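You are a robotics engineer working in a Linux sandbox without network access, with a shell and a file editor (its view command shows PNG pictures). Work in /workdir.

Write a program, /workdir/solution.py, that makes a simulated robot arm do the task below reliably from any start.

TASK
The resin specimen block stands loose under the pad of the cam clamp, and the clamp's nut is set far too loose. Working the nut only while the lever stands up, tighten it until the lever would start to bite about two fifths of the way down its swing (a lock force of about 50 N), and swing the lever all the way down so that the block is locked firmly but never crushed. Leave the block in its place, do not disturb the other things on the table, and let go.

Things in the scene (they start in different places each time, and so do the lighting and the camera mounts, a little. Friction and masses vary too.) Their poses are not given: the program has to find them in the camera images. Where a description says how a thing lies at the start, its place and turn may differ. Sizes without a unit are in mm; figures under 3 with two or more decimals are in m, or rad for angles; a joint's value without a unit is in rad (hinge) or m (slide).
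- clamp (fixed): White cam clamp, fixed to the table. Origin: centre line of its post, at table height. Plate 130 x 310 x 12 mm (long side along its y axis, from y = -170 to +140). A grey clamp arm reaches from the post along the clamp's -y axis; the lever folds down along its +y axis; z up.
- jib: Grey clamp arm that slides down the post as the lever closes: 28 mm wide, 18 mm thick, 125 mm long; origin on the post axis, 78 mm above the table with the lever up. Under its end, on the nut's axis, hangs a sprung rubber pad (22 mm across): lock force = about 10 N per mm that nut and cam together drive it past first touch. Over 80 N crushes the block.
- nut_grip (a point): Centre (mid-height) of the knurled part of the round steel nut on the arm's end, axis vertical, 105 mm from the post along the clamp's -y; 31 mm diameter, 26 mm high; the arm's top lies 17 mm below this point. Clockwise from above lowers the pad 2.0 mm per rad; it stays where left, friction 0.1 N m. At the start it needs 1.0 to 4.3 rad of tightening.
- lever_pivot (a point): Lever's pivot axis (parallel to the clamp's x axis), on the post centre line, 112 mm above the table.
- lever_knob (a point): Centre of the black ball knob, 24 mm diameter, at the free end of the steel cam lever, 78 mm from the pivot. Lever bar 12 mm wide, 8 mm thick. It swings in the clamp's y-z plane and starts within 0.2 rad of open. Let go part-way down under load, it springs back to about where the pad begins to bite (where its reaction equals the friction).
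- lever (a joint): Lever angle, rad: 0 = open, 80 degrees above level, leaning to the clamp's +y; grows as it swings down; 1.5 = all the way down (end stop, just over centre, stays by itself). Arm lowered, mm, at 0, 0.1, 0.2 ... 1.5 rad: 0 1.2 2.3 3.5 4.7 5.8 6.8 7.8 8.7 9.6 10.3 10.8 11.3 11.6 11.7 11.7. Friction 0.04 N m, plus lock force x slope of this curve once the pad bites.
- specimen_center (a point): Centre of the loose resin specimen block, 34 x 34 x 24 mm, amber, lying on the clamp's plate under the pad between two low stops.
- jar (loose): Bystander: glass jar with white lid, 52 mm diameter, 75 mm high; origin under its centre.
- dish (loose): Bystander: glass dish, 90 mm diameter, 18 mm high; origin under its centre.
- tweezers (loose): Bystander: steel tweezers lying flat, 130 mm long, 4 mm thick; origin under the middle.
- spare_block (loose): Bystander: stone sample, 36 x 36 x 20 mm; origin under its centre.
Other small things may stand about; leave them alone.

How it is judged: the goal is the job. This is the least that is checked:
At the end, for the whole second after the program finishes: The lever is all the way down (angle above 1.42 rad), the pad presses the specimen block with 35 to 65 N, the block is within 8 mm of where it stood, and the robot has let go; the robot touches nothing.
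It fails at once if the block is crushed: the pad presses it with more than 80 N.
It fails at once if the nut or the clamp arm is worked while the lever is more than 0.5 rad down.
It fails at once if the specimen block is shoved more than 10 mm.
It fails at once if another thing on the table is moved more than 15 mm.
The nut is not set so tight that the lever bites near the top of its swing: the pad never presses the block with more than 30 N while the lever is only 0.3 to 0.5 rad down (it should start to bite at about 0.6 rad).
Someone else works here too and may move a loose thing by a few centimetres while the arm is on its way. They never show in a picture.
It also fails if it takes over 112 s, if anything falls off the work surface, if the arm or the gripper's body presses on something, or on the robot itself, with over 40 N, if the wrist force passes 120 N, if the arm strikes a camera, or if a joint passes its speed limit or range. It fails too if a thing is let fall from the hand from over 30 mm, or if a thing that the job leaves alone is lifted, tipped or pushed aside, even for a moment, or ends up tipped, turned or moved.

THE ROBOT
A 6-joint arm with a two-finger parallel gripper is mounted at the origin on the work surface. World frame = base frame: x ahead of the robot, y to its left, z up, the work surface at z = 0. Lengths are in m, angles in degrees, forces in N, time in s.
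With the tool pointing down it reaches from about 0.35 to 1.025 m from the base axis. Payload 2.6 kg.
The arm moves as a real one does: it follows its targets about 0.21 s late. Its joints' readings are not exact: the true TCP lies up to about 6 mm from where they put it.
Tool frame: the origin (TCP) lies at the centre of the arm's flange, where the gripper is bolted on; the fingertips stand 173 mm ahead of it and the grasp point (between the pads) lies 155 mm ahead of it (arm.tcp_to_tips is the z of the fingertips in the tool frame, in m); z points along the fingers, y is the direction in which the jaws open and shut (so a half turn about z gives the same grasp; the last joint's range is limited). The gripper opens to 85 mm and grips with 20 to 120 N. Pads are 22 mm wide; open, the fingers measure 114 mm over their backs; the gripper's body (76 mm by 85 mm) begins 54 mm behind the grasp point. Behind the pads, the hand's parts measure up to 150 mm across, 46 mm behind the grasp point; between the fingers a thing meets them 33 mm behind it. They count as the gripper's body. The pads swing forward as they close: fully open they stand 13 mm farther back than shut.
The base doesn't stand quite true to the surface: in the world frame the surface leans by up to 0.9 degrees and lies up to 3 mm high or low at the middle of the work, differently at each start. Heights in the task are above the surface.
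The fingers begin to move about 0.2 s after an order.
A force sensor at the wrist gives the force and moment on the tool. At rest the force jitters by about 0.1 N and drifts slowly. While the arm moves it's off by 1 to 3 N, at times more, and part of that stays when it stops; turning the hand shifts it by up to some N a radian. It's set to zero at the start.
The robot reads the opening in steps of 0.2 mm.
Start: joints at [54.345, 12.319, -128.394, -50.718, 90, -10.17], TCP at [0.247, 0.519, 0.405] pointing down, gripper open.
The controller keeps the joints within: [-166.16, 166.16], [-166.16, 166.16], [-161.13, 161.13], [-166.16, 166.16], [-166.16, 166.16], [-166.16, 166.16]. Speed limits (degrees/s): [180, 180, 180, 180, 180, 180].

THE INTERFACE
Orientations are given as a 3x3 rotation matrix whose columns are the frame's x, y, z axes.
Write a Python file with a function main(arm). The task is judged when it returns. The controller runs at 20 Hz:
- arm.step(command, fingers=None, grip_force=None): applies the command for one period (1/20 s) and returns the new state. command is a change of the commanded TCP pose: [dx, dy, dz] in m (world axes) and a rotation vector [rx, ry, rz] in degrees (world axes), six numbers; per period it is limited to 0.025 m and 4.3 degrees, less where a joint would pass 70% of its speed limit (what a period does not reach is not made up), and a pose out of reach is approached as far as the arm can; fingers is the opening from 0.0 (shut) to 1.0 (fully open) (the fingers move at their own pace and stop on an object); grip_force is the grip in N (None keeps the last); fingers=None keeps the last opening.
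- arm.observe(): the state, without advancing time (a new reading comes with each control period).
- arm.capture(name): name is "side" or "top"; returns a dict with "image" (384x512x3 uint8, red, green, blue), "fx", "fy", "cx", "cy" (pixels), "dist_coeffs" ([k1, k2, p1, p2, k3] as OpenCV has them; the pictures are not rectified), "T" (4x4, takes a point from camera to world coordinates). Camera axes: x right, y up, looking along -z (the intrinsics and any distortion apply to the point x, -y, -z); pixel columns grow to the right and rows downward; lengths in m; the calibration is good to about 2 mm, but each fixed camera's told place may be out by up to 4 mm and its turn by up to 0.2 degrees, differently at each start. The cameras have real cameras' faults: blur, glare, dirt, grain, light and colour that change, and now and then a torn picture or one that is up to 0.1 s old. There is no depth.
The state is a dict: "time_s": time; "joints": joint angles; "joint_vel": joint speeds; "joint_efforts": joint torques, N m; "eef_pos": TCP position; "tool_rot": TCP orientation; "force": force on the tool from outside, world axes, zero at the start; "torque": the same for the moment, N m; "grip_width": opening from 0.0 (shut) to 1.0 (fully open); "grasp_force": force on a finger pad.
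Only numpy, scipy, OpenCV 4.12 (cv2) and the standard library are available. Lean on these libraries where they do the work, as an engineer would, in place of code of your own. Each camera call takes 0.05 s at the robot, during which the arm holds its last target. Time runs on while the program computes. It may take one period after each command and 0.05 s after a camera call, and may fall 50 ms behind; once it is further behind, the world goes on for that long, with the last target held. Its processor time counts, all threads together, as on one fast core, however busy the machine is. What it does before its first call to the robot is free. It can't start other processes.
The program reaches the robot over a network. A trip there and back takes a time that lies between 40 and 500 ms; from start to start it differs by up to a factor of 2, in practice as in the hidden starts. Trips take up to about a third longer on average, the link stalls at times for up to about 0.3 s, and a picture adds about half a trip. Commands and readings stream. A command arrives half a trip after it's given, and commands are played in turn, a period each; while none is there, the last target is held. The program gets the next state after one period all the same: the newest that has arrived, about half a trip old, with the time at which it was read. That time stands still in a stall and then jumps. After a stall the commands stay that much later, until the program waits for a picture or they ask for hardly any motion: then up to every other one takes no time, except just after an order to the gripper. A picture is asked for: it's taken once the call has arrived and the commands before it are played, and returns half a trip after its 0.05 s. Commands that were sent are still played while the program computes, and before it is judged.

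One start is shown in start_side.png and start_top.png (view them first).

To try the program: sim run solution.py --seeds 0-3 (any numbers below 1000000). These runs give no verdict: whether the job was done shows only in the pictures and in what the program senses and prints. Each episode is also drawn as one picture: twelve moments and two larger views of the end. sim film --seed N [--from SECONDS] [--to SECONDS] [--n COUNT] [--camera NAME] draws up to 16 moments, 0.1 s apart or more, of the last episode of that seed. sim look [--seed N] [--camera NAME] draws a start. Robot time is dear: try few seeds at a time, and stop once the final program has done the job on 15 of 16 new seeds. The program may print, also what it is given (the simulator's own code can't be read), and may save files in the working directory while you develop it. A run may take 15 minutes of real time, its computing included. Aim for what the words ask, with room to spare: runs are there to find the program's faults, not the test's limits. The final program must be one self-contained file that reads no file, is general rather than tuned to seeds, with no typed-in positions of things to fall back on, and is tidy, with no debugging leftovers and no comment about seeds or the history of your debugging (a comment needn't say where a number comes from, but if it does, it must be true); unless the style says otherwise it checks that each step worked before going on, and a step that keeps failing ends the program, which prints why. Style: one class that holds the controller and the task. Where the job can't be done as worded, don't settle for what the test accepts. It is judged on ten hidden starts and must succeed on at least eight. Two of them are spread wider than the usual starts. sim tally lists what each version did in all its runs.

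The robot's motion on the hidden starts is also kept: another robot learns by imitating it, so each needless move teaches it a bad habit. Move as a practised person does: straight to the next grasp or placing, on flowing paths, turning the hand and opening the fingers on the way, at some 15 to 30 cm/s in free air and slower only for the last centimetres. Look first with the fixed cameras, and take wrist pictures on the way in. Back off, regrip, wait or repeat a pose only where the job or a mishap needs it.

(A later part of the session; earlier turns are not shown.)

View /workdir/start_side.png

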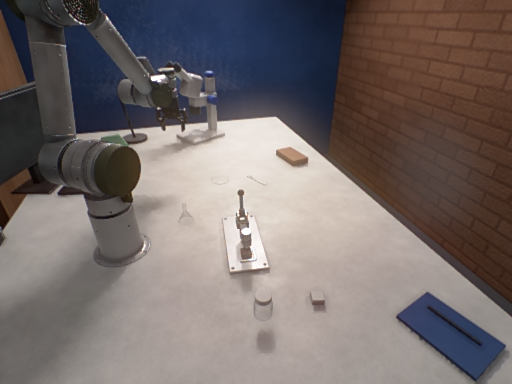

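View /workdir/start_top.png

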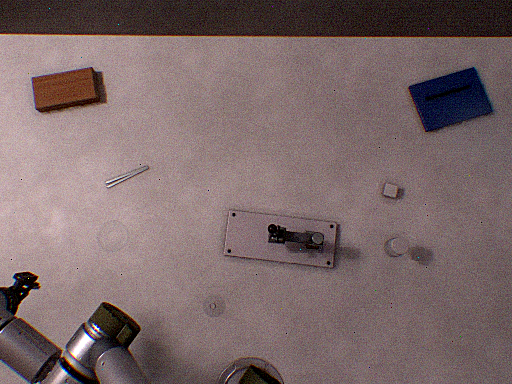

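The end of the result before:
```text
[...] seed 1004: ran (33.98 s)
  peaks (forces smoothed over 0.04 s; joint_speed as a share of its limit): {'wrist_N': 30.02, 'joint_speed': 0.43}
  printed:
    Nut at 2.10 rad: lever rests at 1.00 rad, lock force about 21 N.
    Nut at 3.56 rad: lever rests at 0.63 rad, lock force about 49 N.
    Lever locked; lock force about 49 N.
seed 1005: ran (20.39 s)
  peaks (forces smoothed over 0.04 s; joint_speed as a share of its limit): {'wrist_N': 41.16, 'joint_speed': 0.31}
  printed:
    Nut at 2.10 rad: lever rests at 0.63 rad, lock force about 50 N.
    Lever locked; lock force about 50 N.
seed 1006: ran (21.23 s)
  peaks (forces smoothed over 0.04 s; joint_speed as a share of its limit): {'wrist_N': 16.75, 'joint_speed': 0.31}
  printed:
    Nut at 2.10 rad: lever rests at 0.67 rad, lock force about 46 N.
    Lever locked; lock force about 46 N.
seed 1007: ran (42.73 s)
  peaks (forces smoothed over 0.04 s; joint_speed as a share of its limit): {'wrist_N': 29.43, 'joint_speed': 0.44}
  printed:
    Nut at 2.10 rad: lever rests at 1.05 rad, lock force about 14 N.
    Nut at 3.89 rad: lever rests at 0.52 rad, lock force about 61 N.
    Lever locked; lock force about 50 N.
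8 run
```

```bash
cd /workdir && sim run solution.py --seeds 1008-1015 | grep -v drawn
```

```bash
cd /workdir && cat solution.py; ls pics | tail -30
```

```text
seed 1008: ran (37.94 s)
  peaks (forces smoothed over 0.04 s; joint_speed as a share of its limit): {'wrist_N': 25.1, 'joint_speed': 0.43}
  printed:
    Nut at 2.07 rad: lever rests at 1.04 rad, lock force about 14 N.
    Nut at 3.88 rad: lever rests at 0.60 rad, lock force about 53 N.
    Lever locked; lock force about 53 N.
seed 1009: ran (44.89 s)
  peaks (forces smoothed over 0.04 s; joint_speed as a share of its limit): {'wrist_N': 21.98, 'joint_speed': 0.44}
  printed:
    Nut at 2.10 rad: lever rests at 1.05 rad, lock force about 14 N.
    Nut at 3.89 rad: lever rests at 0.76 rad, lock force about 38 N.
    Lever locked; lock force about 50 N.
seed 1010: ran (47.96 s)
  peaks (forces smoothed over 0.04 s; joint_speed as a share of its limit): {'wrist_N': 35.43, 'joint_speed': 0.44}
  printed:
    Nut at 2.09 rad: lever rests at 1.05 rad, lock force about 14 N.
    Nut at 3.89 rad: lever rests at 0.73 rad, lock force about 40 N.
    Lever locked; lock force about 50 N.
seed 1011: ran (33.05 s)
  peaks (forces smoothed over 0.04 s; joint_speed as a share of its limit): {'wrist_N': 27.61, 'joint_speed': 0.45}
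  printed:
    Nut at 2.08 rad: lever rests at 0.49 rad, lock force about 64 N.
    Lever locked; lock force about 50 N.
seed 1012: ran (32.06 s)
  peaks (forces smoothed over 0.04 s; joint_speed as a share of its limit): {'wrist_N': 26.38, 'joint_speed': 0.43}
  printed:
    Nut at 2.08 rad: lever rests at 0.52 rad, lock force about 61 N.
    Lever locked; lock force about 50 N.
seed 1013: ran (22.92 s)
  peaks (forces smoothed over 0.04 s; joint_speed as a share of its limit): {'wrist_N': 42.63, 'joint_speed': 0.31}
  printed:
    Nut at 2.10 rad: lever rests at 0.60 rad, lock force about 52 N.
    Lever locked; lock force about 52 N.
seed 1014: ran (30.91 s)
  peaks (forces smoothed over 0.04 s; joint_speed as a share of its limit): {'wrist_N': 31.33, 'joint_speed': 0.43}
  printed:
    Nut at 2.10 rad: lever rests at 0.78 rad, lock force about 36 N.
    Lever locked; lock force about 50 N.
seed 1015: ran (41.88 s)
  peaks (forces smoothed over 0.04 s; joint_speed as a share of its limit): {'wrist_N': 28.42, 'joint_speed': 0.43}
  printed:
    Nut at 2.10 rad: lever rests at 1.05 rad, lock force about 14 N.
    Nut at 3.89 rad: lever rests at 0.55 rad, lock force about 58 N.
    Lever locked; lock force about 50 N.
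8 run
```

```text
"""Set the nut of a cam clamp for a 50 N lock force and swing the lever shut.

The nut first gets a turn that is safe from any start. The lever is then tried: let go
part-way down, it springs back to where the pad bites, and the top camera reads that
angle. The cam curve turns the angle into a lock force. If that is off, the lever is
raised and the nut corrected. Then the lever is swung down to its end stop.

A hand pose is [x, y, z, spin, tilt, lean]: the point between the pads in the clamp's
frame (m), then the turn about the hand's axis, its tilt towards the clamp's +y and its
lean towards the clamp's -x (degrees).
"""
import itertools

import cv2
import numpy as np
from scipy.ndimage import map_coordinates
from scipy.optimize import brentq
from scipy.signal import convolve, windows
from scipy.spatial.transform import Rotation

# The clamp, in its own frame (m, rad).
SCREWS = np.array([[x, y, 0.013] for y in (-0.155, 0.125) for x in (-0.052, 0.052)])
ARM_TOP = 0.087
NUT = np.array([0.0, -0.105, 0.104])
NUT_WIDTH = 0.031
PIVOT = np.array([0.0, 0.0, 0.112])
LEVER_LENGTH = 0.078
LEVER_ELEVATION = np.radians(80.0)
KNOB_WIDTH = 0.024
LEVER_STOP = 1.5
CAM = np.polynomial.Polynomial.fit(      # lever angle -> arm lowered, mm
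    np.linspace(0.0, LEVER_STOP, 16),
    [0, 1.2, 2.3, 3.5, 4.7, 5.8, 6.8, 7.8, 8.7, 9.6, 10.3, 10.8, 11.3, 11.6, 11.7, 11.7], 4)
PAD_STIFFNESS = 10.0                     # N per mm
NUT_LEAD = 2.0                           # mm per rad
LEVER_FRICTION = 40.0                    # N mm
MOST_TIGHTENING = 4.3

# The plan.
LOCK_FORCE = 50.0
LOCK_TOLERANCE = 7.0
FIRST_TURN = 2.1                         # keeps the pad under 65 N at TRIAL_ANGLE
TRIAL_ANGLE = 1.05
LEAST_BITE_ANGLE = 0.25                  # the lever never springs back higher than this
RAISED_ANGLE = 0.03
MOST_OFF_CENTRE = 0.005                  # farther across the pads, the nut may work loose
NUT_PULL = 10.0                          # lift on the nut that holds the lever open, N
PULL_GAIN = 1.2e-5                       # m per N
STOP_FORCE = 7.0                         # push on the knob that shows the end stop, N

# The robot (m, degrees, N, s).
PERIOD = 0.05
START_TCP = np.array([0.247, 0.519, 0.405])
HAND_EYE = np.array([0.0015, -0.003, 0])  # mean of arm reading minus top camera, same place
SHOULDER_HEIGHT, WRIST_OFFSET, WRIST_LINK, FLANGE_LINK = 0.3252, 0.1015, 0.2344, 0.0647
LEAST_REACH = 0.160                      # shoulder to wrist, just short of the elbow's limit
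GRIP_POINT = np.array([0.0, 0.0, 0.160])
FULL_OPENING, APPROACH_OPENING = 0.085, 0.064
GRIP_FORCE = 22.0
FORCE_LIMIT = 80.0
TRANSIT_SPEED, HOP_SPEED, SWING_SPEED, FINE_SPEED = 0.28, 0.18, 0.09, 0.06
FREE_TURN_SPEED, NUT_TURN_SPEED, SHOULDER_SPEED = 72.0, 55.0, 45.0
CRUISE_HEIGHT = 0.255
KNOB_SPIN = -90.0                        # jaws along the lever's pivot axis
KNOB_TILT = 38.0                         # lets the knob spring back clear of the palm
MOST_GRIP_LEAN = 15.0                    # keeps the fingertips off the lever's bar


class CamClampTask:
    """Perception, motion control and the steps of the job."""

    def __init__(self, arm):
        self.arm = arm
        self.state = arm.observe()
        # The commanded pose; the readings at the start differ from it by the joints' play.
        heading = np.arctan2(self.state["tool_rot"][1][0], self.state["tool_rot"][0][0])
        self.tcp = START_TCP
        self.rotation = Rotation.from_euler("ZX", [heading, np.pi])
        self.pose = None
        self.opening = FULL_OPENING
        self.shot = None                             # latest picture from the top camera
        self.seen_origin = self.seen_frame = None    # the clamp as the camera has it
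        self.origin = self.frame = None              # the clamp as the arm feels it
        self.grip_lean = self.view_lean = 0.0
        self.lever = 0.0                             # best knowledge of the lever's angle
        self.tightened = 0.0
        self.held_width = None                       # width of the part being gripped
        self.held = []                               # hand readings while it is held
        self.follow = None                           # rule for giving way to that part
        self.give = np.zeros(3)                      # how far the hand has given way
        self.idle_force = np.zeros(3)                # force reading just before the grip

    # ------------------------------------------------------------------ geometry

    @staticmethod
    def knob_at(angle):
        elevation = LEVER_ELEVATION - np.asarray(angle, float)
        return PIVOT + LEVER_LENGTH * np.stack(
            [np.zeros_like(elevation), np.cos(elevation), np.sin(elevation)], axis=-1)

    def knob_pose(self, angle):
        return np.r_[self.knob_at(angle), KNOB_SPIN, KNOB_TILT, self.grip_lean]

    @staticmethod
    def nut_pose(spin):
        return np.r_[NUT + [0, 0, 0.008], spin, 0, 0]      # fingertips well above the arm

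    def pass_pose(self):
        """Between nut and raised lever, with the open jaws in line with the knob."""
        knob = self.knob_pose(0.0)
        return np.r_[0, 0.7 * NUT[1], knob[2] + 0.01, KNOB_SPIN, 0.4 * knob[4:]]

    @staticmethod
    def hand_rotation(pose):
        spin, tilt, lean = pose[3:]
        return (Rotation.from_euler("XYZ", [-tilt, -lean, spin], degrees=True)
                * Rotation.from_euler("X", np.pi))

    def backed_off(self, pose, distance):
        """The pose drawn back along the hand's axis."""
        return pose - np.r_[self.hand_rotation(pose).apply([0, 0, distance]), 0, 0, 0]

    @staticmethod
    def arm_normal(point):
        """Normal of the arm's plane when the hand's axis meets the wrist at this point."""
        bearing = np.arctan2(point[1], point[0]) - np.arcsin(WRIST_OFFSET / np.hypot(*point[:2]))
        return np.array([-np.sin(bearing), np.cos(bearing), 0.0])

    def reach(self, point, rotation):
        """Vector from the shoulder to the first wrist joint for a hand pose in the world."""
        forward = rotation.apply([0, 0, 1])
        centre = point - (GRIP_POINT[2] + FLANGE_LINK) * forward
        normal = self.arm_normal(centre)
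        link = np.cross(forward, normal)
        wrist = centre - WRIST_OFFSET * normal - WRIST_LINK * link / np.linalg.norm(link)
        return wrist - [0, 0, SHOULDER_HEIGHT]

    def in_world(self, pose):
        """Grip point and rotation, the hand slanted outward if the elbow's limit demands it."""
        point = self.origin + self.frame.apply(pose[:3] + self.give)
        rotation = self.frame * self.hand_rotation(pose)

        def slanted(angle):
            return Rotation.from_rotvec(angle * self.arm_normal(point)) * rotation

        def room(angle):
            return np.linalg.norm(self.reach(point, slanted(angle))) - LEAST_REACH

        if room(0.0) >= 0:
            return point, rotation
        if room(0.6) < 0:
            raise RuntimeError("the clamp stands too close to the robot's base")
        return point, slanted(brentq(room, 0.0, 0.6, xtol=1e-4))

    # ---------------------------------------------------------------- perception

    def optics(self):
        shot = self.shot
        matrix = np.array([[shot["fx"], 0, shot["cx"]], [0, shot["fy"], shot["cy"]], [0, 0, 1]])
        return matrix, np.asarray(shot["dist_coeffs"], float)

    def project(self, points):
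        local = (points - self.shot["T"][:3, 3]) @ self.shot["T"][:3, :3] * [1, -1, -1]
        return cv2.projectPoints(local, np.zeros(3), np.zeros(3), *self.optics())[0][:, 0]

    def back_project(self, pixels, height):
        flat = cv2.undistortPoints(pixels[:, None], *self.optics())[:, 0]
        rays = np.c_[flat[:, 0], -flat[:, 1], -np.ones(len(flat))] @ self.shot["T"][:3, :3].T
        eye = self.shot["T"][:3, 3]
        return eye + rays * (height - eye[2]) / rays[:, 2:]

    def clamp_pixels(self, points):
        return self.project(self.seen_origin + self.seen_frame.apply(points))

    def pixels_apart(self, angle, other):
        """How far apart the knob shows in the picture at two lever angles."""
        return np.linalg.norm(np.subtract(*self.clamp_pixels(self.knob_at([angle, other]))))

    def grey(self, blur):
        image = cv2.cvtColor(self.shot["image"], cv2.COLOR_RGB2GRAY).astype(np.float32)
        return cv2.GaussianBlur(image, (0, 0), blur)

    @staticmethod
    def sample(grey, pixels):
        return map_coordinates(grey, [pixels[..., 1], pixels[..., 0]], order=1)

    @staticmethod
    def dark_dots(grey):
        """Centres and contrasts of the clearest screw-sized dark dots."""
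        ring = cv2.erode(grey, cv2.circle(np.zeros((9, 9), np.uint8), (4, 4), 4, 1))
        contrast = (ring - grey) / (ring + 15)
        peaks = (contrast == cv2.dilate(contrast, np.ones((5, 5)))) & (contrast > 0.08)
        spots = np.argwhere(peaks[4:-4, 4:-4]) + 4
        dots = []
        for v, u in spots[np.argsort(-contrast[tuple(spots.T)])[:20]]:
            m = cv2.moments(np.clip(ring[v, u] - grey[v - 2:v + 3, u - 2:u + 3], 0, None))
            dots.append([u - 2 + m["m10"] / m["m00"], v - 2 + m["m01"] / m["m00"], contrast[v, u]])
        return np.reshape(dots, (-1, 3))

    def find_plate(self):
        """The clamp's origin and turn from the plate's corner screws, or None."""
        grey = self.grey(1.0)
        dots = self.dark_dots(grey)
        if len(dots) < 3:
            return None
        points = self.back_project(dots[:, :2].copy(), SCREWS[0, 2])
        along = np.outer(np.linspace(0.03, 0.085, 8), [0, 1, 0])
        strips = ([0, 0, ARM_TOP] - along, [0, 0.03, SCREWS[0, 2]] + along)
        best, best_score = None, 0.0
        for a, b in itertools.permutations(points, 2):
            if abs(np.linalg.norm(b - a) - (SCREWS[2, 1] - SCREWS[0, 1])) > 0.007:
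                continue
            frame = Rotation.from_euler("z", np.arctan2(a[0] - b[0], b[1] - a[1]))
            for side in (0, 1):
                origin = (a + b) / 2 - frame.apply(SCREWS[side::2].mean(axis=0))
                gaps = np.linalg.norm((frame.apply(SCREWS) + origin)[:, None] - points, axis=2)
                found = gaps.min(axis=1) < 0.006
                if found.sum() < 3:
                    continue
                matches = gaps.argmin(axis=1)[found]
                # The screws fit both ways round; the grey arm marks the -y end.
                arm, bare = (np.median(self.sample(grey, self.project(frame.apply(s) + origin)))
                             for s in strips)
                score = dots[matches, 2].sum() + 1 - arm / (bare + 1)
                if arm < bare and score > best_score:
                    best, best_score = (SCREWS[found], points[matches]), score
        if best is None:
            return None
        model, seen = best
        frame = Rotation.align_vectors(np.r_[[[0, 0, 1]], seen - seen.mean(axis=0)],
                                       np.r_[[[0, 0, 1]], model - model.mean(axis=0)])[0]
        return seen.mean(axis=0) - frame.apply(model.mean(axis=0)), frame

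    def find_knob(self, low, high, slack):
        """Lever angle and sideways offset at which the knob's dark disc shows, or None."""
        angles = np.arange(low, high, 0.005)
        offsets = np.arange(-slack, slack + 1e-6, 0.0005)
        points = self.knob_at(angles)[:, None] + np.outer(offsets, [1, 0, 0])
        pixels = self.clamp_pixels(points.reshape(-1, 3))
        middle = self.knob_at((low + high) / 2)
        centre, rim = self.clamp_pixels([middle, middle + [KNOB_WIDTH / 2, 0, 0]])
        radius = np.linalg.norm(rim - centre)
        around = np.linspace(0, 2 * np.pi, 24, endpoint=False)
        spokes = np.c_[np.cos(around), np.sin(around)]
        grey = self.grey(0.6)
        inside, outside = (self.sample(grey, pixels[:, None] + r * spokes)
                           for r in (radius - 1.2, radius + 1.2))
        edge = (outside - inside) / (outside + inside + np.percentile(outside, 95) / 2)
        best = edge.mean(axis=1).argmax()
        angle, offset = angles[best // len(offsets)], offsets[best % len(offsets)]
        # Lowered, the knob shows all round against the plate; raised, it may merge with the post.
        contrast, roundness = edge[best].mean(), 0.5 if angle > 0.35 else 0.05
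        if contrast < 0.08 or np.percentile(edge[best], 25) < roundness * contrast:
            return None
        return np.array([angle, offset])

    def read_knob(self, low, high, slack=0.001):
        """What find_knob gives, once two pictures agree on it, or None."""
        last = None
        for _ in range(4):
            self.shot = self.arm.capture("top")
            knob = self.find_knob(low, high, slack)
            if knob is None:
                continue
            if last is not None and self.pixels_apart(knob[0], last[0]) < 0.7:
                return (knob + last) / 2
            last = knob
        return None

    def allow_for_slope(self, knob, true_angle):
        """Tip the camera's model of the clamp so that its knob stands where it was seen."""
        angle, offset = knob
        seen = self.knob_at(angle) + [offset, 0, 0]
        slope = Rotation.align_vectors([seen], [self.knob_at(true_angle)])[0]
        self.seen_frame = self.seen_frame * slope

    def locate_clamp(self):
        """Find the clamp and its lever in two pictures that agree."""
        last = None
        for _ in range(8):
            self.shot = self.arm.capture("top")
            plate = self.find_plate()
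            if plate is None:
                continue
            self.seen_origin, self.seen_frame = plate
            knob = self.find_knob(-0.1, 0.35, 0.005)
            if knob is None:
                continue
            marks = self.clamp_pixels(np.r_[SCREWS, [self.knob_at(knob[0])]])
            if last is not None and np.abs(marks - last).max() < 1.0:
                break
            last = marks
        else:
            raise RuntimeError("the clamp and its lever were not found in the top camera")
        self.origin, self.frame = self.seen_origin + HAND_EYE, self.seen_frame
        self.lever = max(knob[0], 0.0)
        self.allow_for_slope(knob, knob[0])
        # A hand that slants square to the line from the base leaves the knob in view.
        x, y, _ = self.frame.inv().apply(self.origin)
        self.view_lean = 0.6 * (np.degrees(np.arctan2(y, x)) - 5.0)
        self.grip_lean = np.clip(self.view_lean, -MOST_GRIP_LEAN, MOST_GRIP_LEAN)
        if abs(self.view_lean - self.grip_lean) < 4.0:
            self.view_lean = self.grip_lean
        point = self.frame.inv().apply(self.tcp + self.rotation.apply(GRIP_POINT) - self.origin)
        x, y, _ = (self.frame.inv() * self.rotation).apply([1, 0, 0])
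        self.pose = np.r_[point, np.degrees(np.arctan2(y, x)), 0, 0]

    # ---------------------------------------------------------------- controller

    def hand_reading(self):
        """Measured grip point and direction across the pads, in the clamp's frame."""
< truncated lines 312-324 >
...e hand from the part it holds."""
        return self.state["force"][2] - self.idle_force[2]

    def step(self, pose):
        """Command a pose for one period, giving way to the part in the jaws."""
        if self.follow is not None and self.state["grasp_force"] > 3:
            self.give += 0.5 * (self.follow(pose) - pose[:3] - self.give)
        point, rotation = self.in_world(pose)
        tcp = point - rotation.apply(GRIP_POINT)
        command = np.r_[tcp - self.tcp, (rotation * self.rotation.inv()).as_rotvec(degrees=True)]
        self.state = self.arm.step(command, self.opening / FULL_OPENING, GRIP_FORCE)
        self.tcp, self.rotation, self.pose = tcp, rotation, np.array(pose)
        if self.holding():
            self.held.append(self.hand_reading())
        if np.linalg.norm(self.state["force"]) > FORCE_LIMIT:
            raise RuntimeError("the hand ran into something")

    def wait(self, seconds, until):
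        for _ in range(round(seconds / PERIOD)):
            if until():
                return True
            self.step(self.pose)
        return until()

    def move(self, legs, blend=0.45, turn_speed=FREE_TURN_SPEED, until=lambda: False):
        """Run through (pose, speed) legs in one motion, rounding corners and ends."""
        poses = np.array([self.pose] + [pose for pose, _ in legs])
        changes = np.diff(poses, axis=0)
        reaches = np.array([self.reach(*self.in_world(pose)) for pose in poses])
        swings = np.linalg.norm(np.diff(reaches, axis=0), axis=1) / np.linalg.norm(reaches[1:], axis=1)
        durations = np.max([np.linalg.norm(changes[:, :3], axis=1) / [speed for _, speed in legs],
                            np.linalg.norm(changes[:, 3:], axis=1) / turn_speed,
                            np.degrees(swings) / SHOULDER_SPEED], axis=0)
        times = np.r_[0, np.cumsum(durations + 1e-6)]
        clock = np.arange(PERIOD - blend, times[-1] + blend, PERIOD)
        path = np.column_stack([np.interp(clock, times, column) for column in poses.T])
        window = windows.hann(round(blend / PERIOD) + 2)[1:-1, None]
        for pose in convolve(path, window / window.sum(), mode="valid"):
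            self.step(pose)
            if until():
                return

    def go_unless_there(self, pose, speed):
        if np.abs(pose - self.pose).max() > 0.002:
            self.move([(pose, speed)])

    def grip(self, width, follow, rise=0.0):
        """Close the fingers on a part of the clamp, rising meanwhile; True once they hold it."""
        self.held_width, self.held, self.follow, self.opening = width, [], follow, 0.0
        start = self.pose
        for count in range(round(3.0 / PERIOD)):
            if self.width() > APPROACH_OPENING - 0.008:
                self.idle_force = np.array(self.state["force"])
            self.step(start + [0, 0, rise * min(count / 7, 1.0), 0, 0, 0])
            if self.holding() and count >= 7:
                return True
            if self.width() < width / 2:
                break
        self.release()
        self.go_unless_there(start, FINE_SPEED)
        return False

    def start_opening(self, opening=APPROACH_OPENING):
        self.opening, self.follow = opening, None
        self.step(self.pose)

    def release(self, opening=APPROACH_OPENING):
        self.start_opening(opening)
        if not self.wait(3.0, until=lambda: self.width() > NUT_WIDTH + 0.01):
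            raise RuntimeError("the fingers did not open")
        self.pose[:3] += self.give
        self.held_width, self.give = None, np.zeros(3)

    # ------------------------------------------------------------------- the nut

    def transit_to_nut(self):
        """From the start, on an arc about the base, over the lever and down on the nut."""
        # With the jaws square to the arm's plane, being pushed aside does not lower the hand.
        x, y, _ = self.frame.inv().apply(self.arm_normal(self.origin + self.frame.apply(NUT)))
        target = self.nut_pose(np.degrees(np.arctan2(-x, y)))
        ends = self.origin + self.frame.apply([self.pose[:3], target[:3]])
        radii, bearings = np.hypot(ends[:, 0], ends[:, 1]), np.arctan2(ends[:, 1], ends[:, 0])
        legs = []
        for share in np.linspace(0.125, 1.0, 8):
            radius, bearing = (np.interp(share, [0, 1], pair) for pair in (radii, bearings))
            point = [radius * np.cos(bearing), radius * np.sin(bearing), CRUISE_HEIGHT]
            angles = self.pose[3:] + share * (target[3:] - self.pose[3:])
            legs.append((np.r_[self.frame.inv().apply(point - self.origin), angles], TRANSIT_SPEED))
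        self.opening = APPROACH_OPENING
        self.move(legs + [(self.backed_off(target, 0.02), HOP_SPEED), (target, FINE_SPEED)], 0.65)

    def return_to_nut(self, turn):
        target = self.nut_pose(KNOB_SPIN + np.degrees(max(turn, 0.0)))      # within joint range
        self.move([(self.pass_pose(), HOP_SPEED), (self.backed_off(target, 0.02), HOP_SPEED),
                   (target, FINE_SPEED)])

    def off_centre(self):
        """How far across the pads the grip point is from the nut's axis, by the circle it draws."""
        if not self.held:
            return 0.0
        points, across = np.swapaxes(self.held - np.mean(self.held, axis=0), 0, 1)[..., :2]
        return np.sum(points * across) / (np.sum(across ** 2) + 0.04)

    def follow_nut(self, pose):
        """Circle with the nut, and keep up a light upward pull on it."""
        point, across = self.hand_reading()
        ahead = point + self.off_centre() * (self.hand_rotation(pose).apply([1, 0, 0]) - across)
        rise = PULL_GAIN * (NUT_PULL + self.lift_force())
        return np.r_[ahead[:2], pose[2] + self.give[2] + rise]

    def sight_open_lever(self):
        """With the lever on its open stop, the knob's picture gives the table's slope."""
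        knob = self.read_knob(-0.1, 0.35, 0.002)
        if knob is not None and abs(knob[0]) < 0.05:
            self.allow_for_slope(knob, 0.0)

    def let_go_of_nut(self):
        """Open the fingers; note how far the nut turned, and where its axis is."""
        self.release()
        (x0, y0, _), (x1, y1, _) = self.held[0][1], self.hand_reading()[1]
        self.tightened += np.arctan2(x1 * y0 - y1 * x0, x1 * x0 + y1 * y0)
        point, across = np.mean(self.held, axis=0)
        shift = (point - self.off_centre() * across - NUT) * [1, 1, 0]
        self.origin = self.origin + self.frame.apply(shift)
        self.pose[:3] -= shift

    def turn_nut(self, turn, sight_lever=False):
        """Tighten by turn (rad; negative loosens). Returns False if the nut slipped on the way."""
        goal, end_spin = self.tightened + turn, self.pose[3] - np.degrees(turn)
        firm = True

        def needs_regrip():
            far_to_go = abs(end_spin - self.pose[3]) > 45
            return not self.holding() or (far_to_go and abs(self.off_centre()) > MOST_OFF_CENTRE)

        for _ in range(4):
            # A slight downward drag on the nut would swing the lever down, so the hand rises
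            # as it grips and then keeps the lever pulled against its open stop.
            if not self.grip(NUT_WIDTH, self.follow_nut, rise=0.004 + CAM(self.lever) / 1000):
                continue
            self.move([(np.r_[self.pose[:3], end_spin, 0, 0], FINE_SPEED)],
                      turn_speed=NUT_TURN_SPEED, until=needs_regrip)
            firm = firm and self.holding()
            self.lever = 0.0
            finished = abs(end_spin - self.pose[3]) < 1
            if sight_lever and finished and self.lift_force() < -NUT_PULL / 2:
                self.start_opening()
                self.sight_open_lever()
            self.let_go_of_nut()
            if abs(goal - self.tightened) < 0.15:
                return firm
            self.move([(self.nut_pose(self.pose[3]), FINE_SPEED)], blend=0.25)
        raise RuntimeError("the fingers cannot keep hold of the nut")

    # ----------------------------------------------------------------- the lever

    def go_to_raised_knob(self):
        target = self.knob_pose(self.lever)
        self.move([(self.backed_off(self.pose, 0.02), HOP_SPEED), (self.pass_pose(), HOP_SPEED),
                   (target + [0, -0.015, 0.01, 0, 0, 0], HOP_SPEED), (target, FINE_SPEED)])

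    def follow_knob(self, pose):
        """Give way along the pivot's axis only."""
        return np.r_[self.hand_reading()[0][0], pose[1:3]]

    def grip_knob(self):
        for _ in range(3):
            self.opening = APPROACH_OPENING
            self.go_unless_there(self.knob_pose(self.lever), SWING_SPEED)
            if self.grip(KNOB_WIDTH, self.follow_knob):
                return
            self.look_at_lever()
        raise RuntimeError("the fingers did not get hold of the lever's knob")

    def arc(self, start, end, speed):
        return [(self.knob_pose(angle), speed) for angle in np.linspace(start, end, 16)[1:]]

    def let_go_of_knob(self, opening=APPROACH_OPENING):
        """Open the fingers, and work out the lever's angle from how far they carried it."""
        self.release(opening)
        _, y, z = self.knob_at(self.lever) + self.held[-1][0] - self.held[0][0] - PIVOT
        self.lever = LEVER_ELEVATION - np.arctan2(z, y)

    def look_at_lever(self, low=-0.1, high=LEVER_STOP):
        """See where the free lever rests, drawing the hand away only if it hides the knob."""
        view = np.r_[self.pose[:5], self.view_lean]
        for distance in (0.0, 0.05, 0.11):
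            self.go_unless_there(self.backed_off(view, distance), HOP_SPEED)
            knob = self.read_knob(low, high)
            if knob is not None:
                if self.pixels_apart(knob[0], self.lever) > 0.8:
                    self.lever = max(knob[0], 0.0)
                return
        raise RuntimeError("the lever's knob cannot be seen")

    @staticmethod
    def lock_force(rest):
        """Lock force of the setting at which the pad's reaction equals friction at this angle."""
        return LEVER_FRICTION / CAM.deriv()(rest) + PAD_STIFFNESS * (CAM(LEVER_STOP) - CAM(rest))

    def try_lever(self):
        """Swing the lever part-way and let it spring back.

        Returns the lock force that this setting gives, and whether the pad clearly bit.
        """
        for _ in range(2):
            self.grip_knob()
            self.move(self.arc(self.lever, TRIAL_ANGLE, SWING_SPEED))
            self.let_go_of_knob(FULL_OPENING)
            reached = self.lever
            if reached > TRIAL_ANGLE - 0.15:
                break
            self.look_at_lever()
        else:
            raise RuntimeError("the knob keeps slipping out of the fingers")
        self.look_at_lever(LEAST_BITE_ANGLE, reached + 0.1)
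        if self.lever < reached:
            return self.lock_force(self.lever), self.pixels_apart(self.lever, reached) > 1.6
        # No spring-back to be seen: take the middle of the settings that are still possible.
        most = self.lock_force(TRIAL_ANGLE - 0.08)
        least = LOCK_FORCE - PAD_STIFFNESS * NUT_LEAD * (MOST_TIGHTENING - self.tightened)
        if least > most + 20:
            raise RuntimeError("the pad does not bite although the nut is fully tightened")
        return (most + min(least, most)) / 2, False

    def raise_lever(self):
        for _ in range(2):
            self.grip_knob()
            self.move(self.arc(self.lever, RAISED_ANGLE, SWING_SPEED))
            self.let_go_of_knob()
            if self.lever < RAISED_ANGLE + 0.12:
                return
            self.look_at_lever()
        raise RuntimeError("the lever does not come up")

    def on_end_stop(self):
        nearly_down = self.hand_reading()[0][2] < self.knob_at(LEVER_STOP - 0.08)[2]
        return self.holding() and nearly_down and self.lift_force() > STOP_FORCE

    def close_lever(self):
        """Swing the lever against its end stop, let go, and see that it stays there."""
        for _ in range(2):
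            self.grip_knob()
            angle = LEVER_STOP + 0.01
            self.move(self.arc(self.lever, angle - 0.08, SWING_SPEED)
                      + self.arc(angle - 0.08, angle, FINE_SPEED / 2))
            seated = self.wait(0.3, until=self.on_end_stop)
            while not seated and self.holding() and angle < LEVER_STOP + 0.15:
                angle += 0.002
                self.step(self.knob_pose(angle))
                seated = self.on_end_stop()
            self.let_go_of_knob()
            self.move([(self.backed_off(np.r_[self.pose[:5], self.view_lean], 0.06), HOP_SPEED)])
            self.look_at_lever(LEAST_BITE_ANGLE)
            if seated and self.lever > 0.95:      # short of centre it would have sprung back
                return
        raise RuntimeError("the lever does not stay on its end stop")

    # ------------------------------------------------------------------- the job

    def set_nut(self):
        """Work the nut until the lever gives the lock force; returns the force expected."""
        self.transit_to_nut()
        # On a clamp turned far to the left, the wrist hides the knob from here.
        self.turn_nut(FIRST_TURN, sight_lever=self.view_lean > -12.0)
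        self.go_to_raised_knob()
        for _ in range(3):
            force, bit = self.try_lever()
            print(f"Nut at {self.tightened:.2f} rad: lever rests at {self.lever:.2f} rad, "
                  f"lock force about {force:.0f} N.")
            if bit and abs(force - LOCK_FORCE) < LOCK_TOLERANCE:
                return force
            turn = (LOCK_FORCE - force) / (PAD_STIFFNESS * NUT_LEAD)
            before = self.tightened
            self.raise_lever()
            self.return_to_nut(turn)
            firm = self.turn_nut(turn)
            self.go_to_raised_knob()
            if bit and firm:
                return force + PAD_STIFFNESS * NUT_LEAD * (self.tightened - before)
        raise RuntimeError("the lock force could not be set")

    def give_up(self):
        """Let go and lift the hand clear."""
        if self.pose is not None:
            for rise in [0.0] * 10 + [0.004] * 20:
                self.arm.step([0, 0, rise, 0, 0, 0], fingers=1.0)

    def run(self):
        try:
            self.locate_clamp()
            force = self.set_nut()
            self.close_lever()
            print(f"Lever locked; lock force about {force:.0f} N.")
        except RuntimeError as reason:
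            print(f"Stopped: {reason}.")
            self.give_up()


def main(arm):
    CamClampTask(arm).run()
film_46_1000.png
film_46_1001.png
film_46_1002.png
film_46_1003.png
film_46_1004.png
film_46_1005.png
film_46_1006.png
film_46_1007.png
film_54_1008.png
film_54_1009.png
film_54_1010.png
film_54_1011.png
film_54_1012.png
film_54_1013.png
film_54_1014.png
film_54_1015.png
look_10.png
look_11.png
look_12.png
look_13.png
look_14.png
look_15.png
look_16.png
look_17.png
look_18.png
look_7.png
look_8.png
look_9.png
part_0_168.png
part_1_1.png
```

View /workdir/pics/film_54_1013.png

```bash
cd /workdir && sim tally | tail -70; python3 -c "
import cv2;print(cv2.imread('pics/film_54_1013.png').shape)"
```

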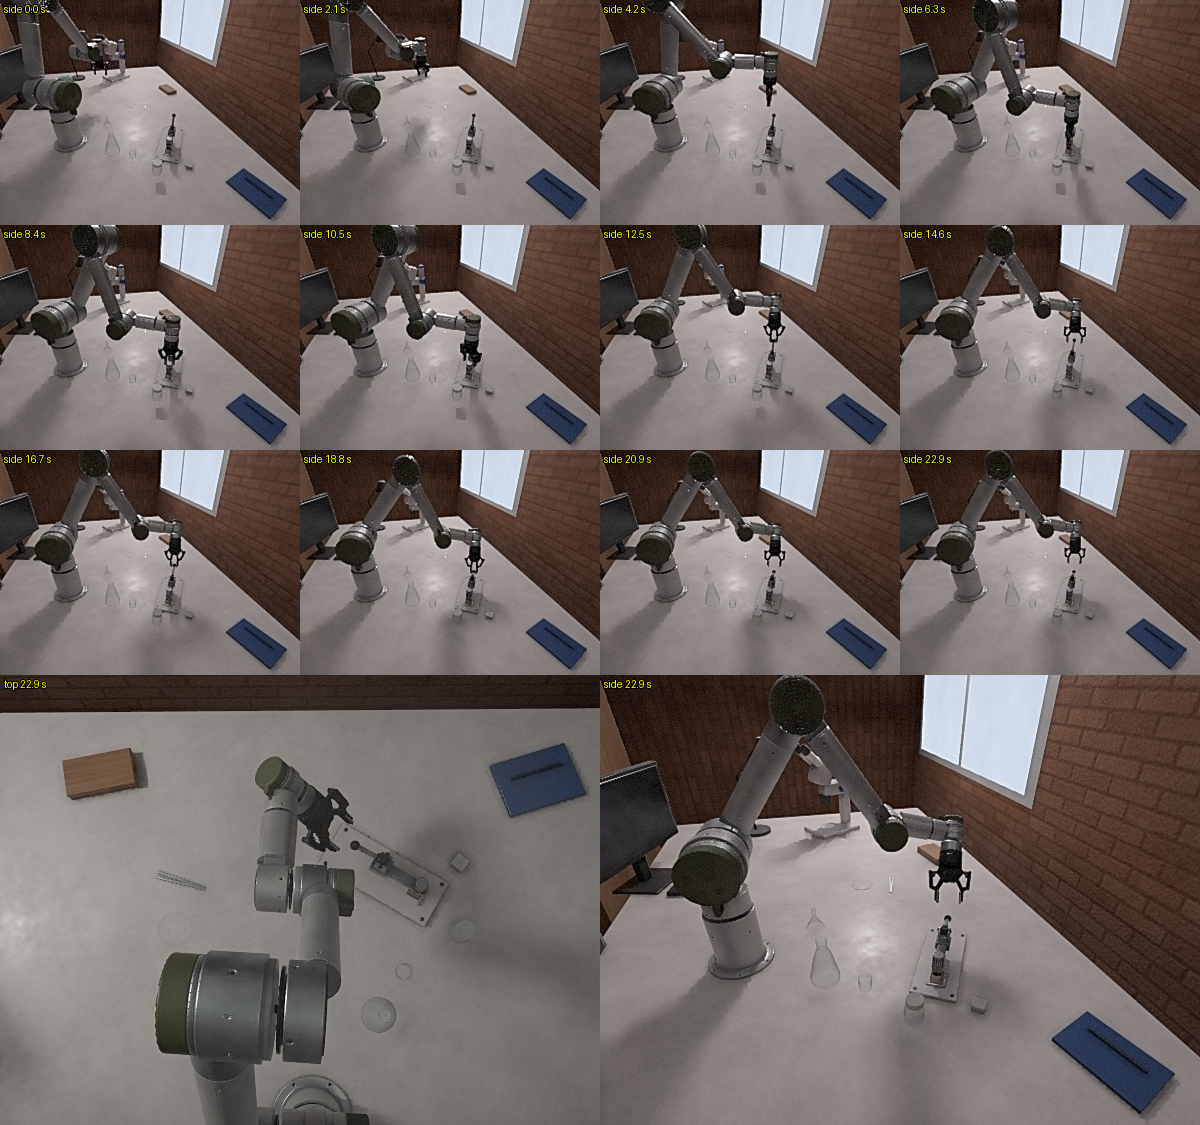

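```text
version 1, dev/cap.py: 12 runs, on seeds 0-11; peak wrist force 1 N, highest fall 0 mm, largest shift of a thing to be left alone 0 mm
version 2, dev/e1.py: 2 runs, on seeds 0-1; peak wrist force 46 N, highest fall 0 mm, largest shift of a thing to be left alone 0 mm
version 3, dev/cal.py: 2 runs, on seeds 2-3; peak wrist force 50 N, highest fall 0 mm, largest shift of a thing to be left alone 0 mm
version 4, dev/cal.py: 2 runs, on seeds 2-3; peak wrist force 54 N, highest fall 0 mm, largest shift of a thing to be left alone 0 mm
version 5, dev/run.py: 4 runs, on seeds 11,100,152,168; peak wrist force 102 N, highest fall 0 mm, largest shift of a thing to be left alone 0 mm
version 6, dev/run.py: 4 runs, on seeds 11,100,152,168; peak wrist force 88 N, highest fall 0 mm, largest shift of a thing to be left alone 0 mm
version 7, dev/run.py: 4 runs, on seeds 132,152,167-168; peak wrist force 54 N, highest fall 0 mm, largest shift of a thing to be left alone 0 mm
version 8, dev/run.py: 4 runs, on seeds 1,5,11,152; peak wrist force 38 N, highest fall 0 mm, largest shift of a thing to be left alone 0 mm
version 9, dev/chk.py: 4 runs, on seeds 200-203; peak wrist force 28 N, highest fall 0 mm, largest shift of a thing to be left alone 0 mm
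version 10, solution.py as it stands: 16 runs, on seeds 1000-1015; peak wrist force 43 N, highest fall 0 mm, largest shift of a thing to be left alone 0 mm
(1125, 1200, 3)
```

```bash
cd /workdir && python3 -c "
import cv2,glob,numpy as np
fs=sorted(glob.glob('pics/film_*_10[01]?.png'),key=lambda s:s[-8:])
print(len(fs))
for k in range(2):
    t=[]
    for f in fs[8*k:8*k+8]:
        im=cv2.imread(f)[675:]
        a=np.hstack([im[60:380,100:520],im[100:420,720:1140]])
        cv2.putText(a,f[-8:-4],(5,20),0,0.7,(0,255,255),2); t.append(a)
    cv2.imwrite(f'looks/end{k}.png',np.vstack([np.hstack(t[i:i+2]) for i in range(0,8,2)]))
"
```

View /workdir/looks/end0.png

View /workdir/looks/end1.png

```text
16
```

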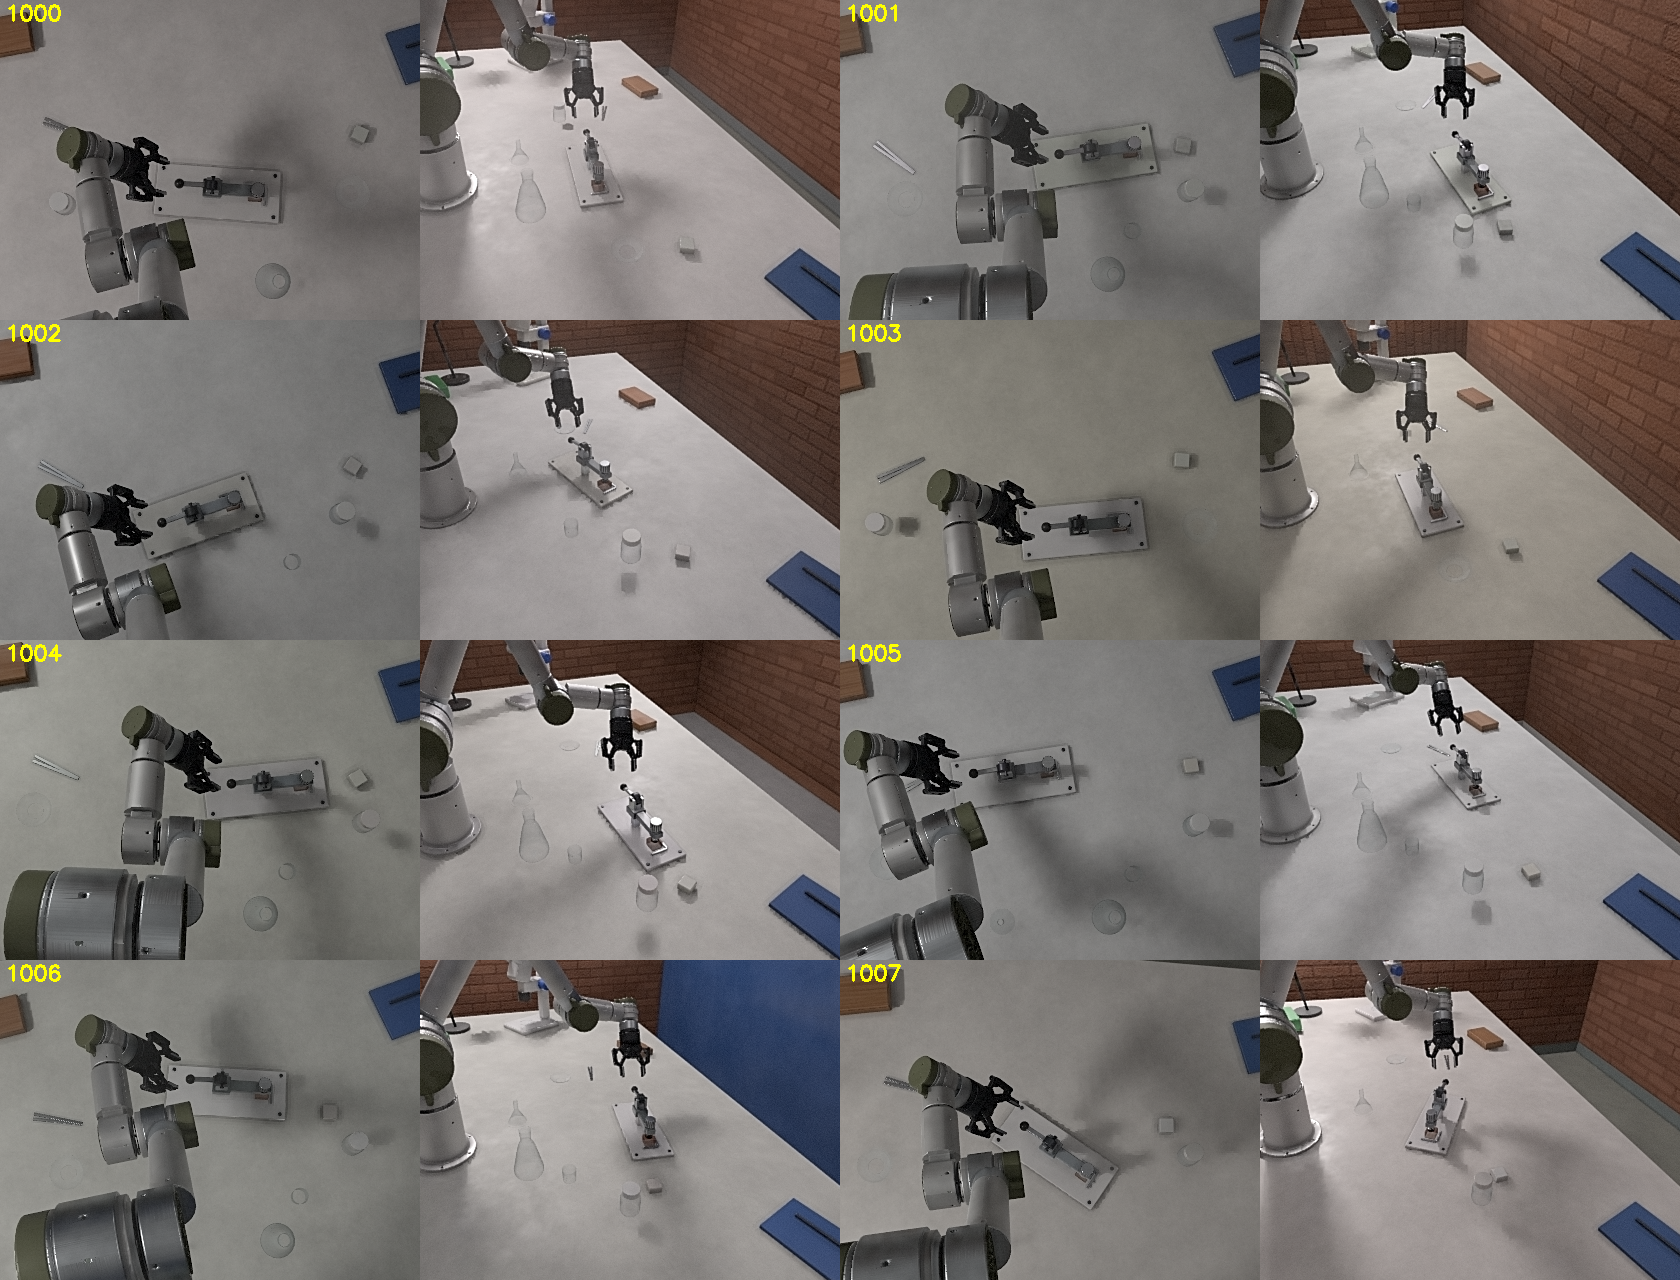

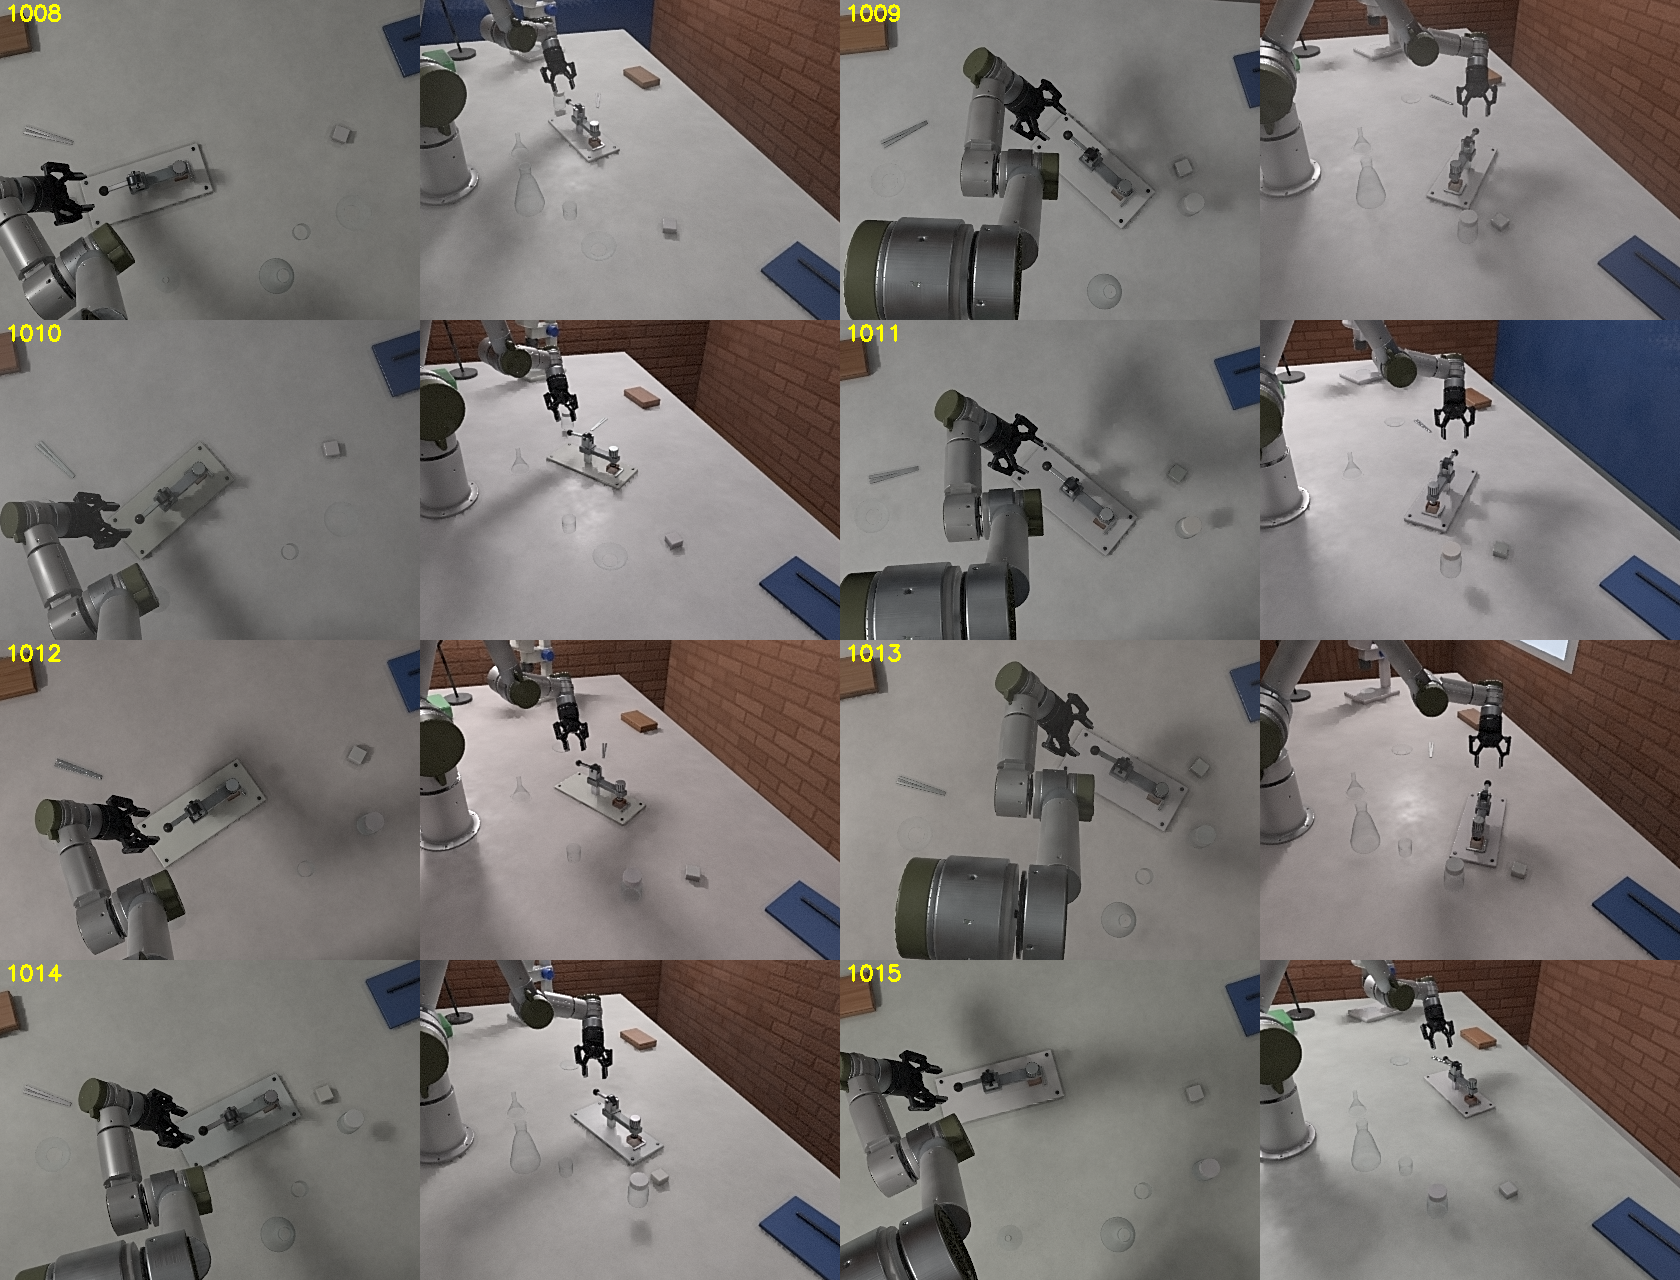

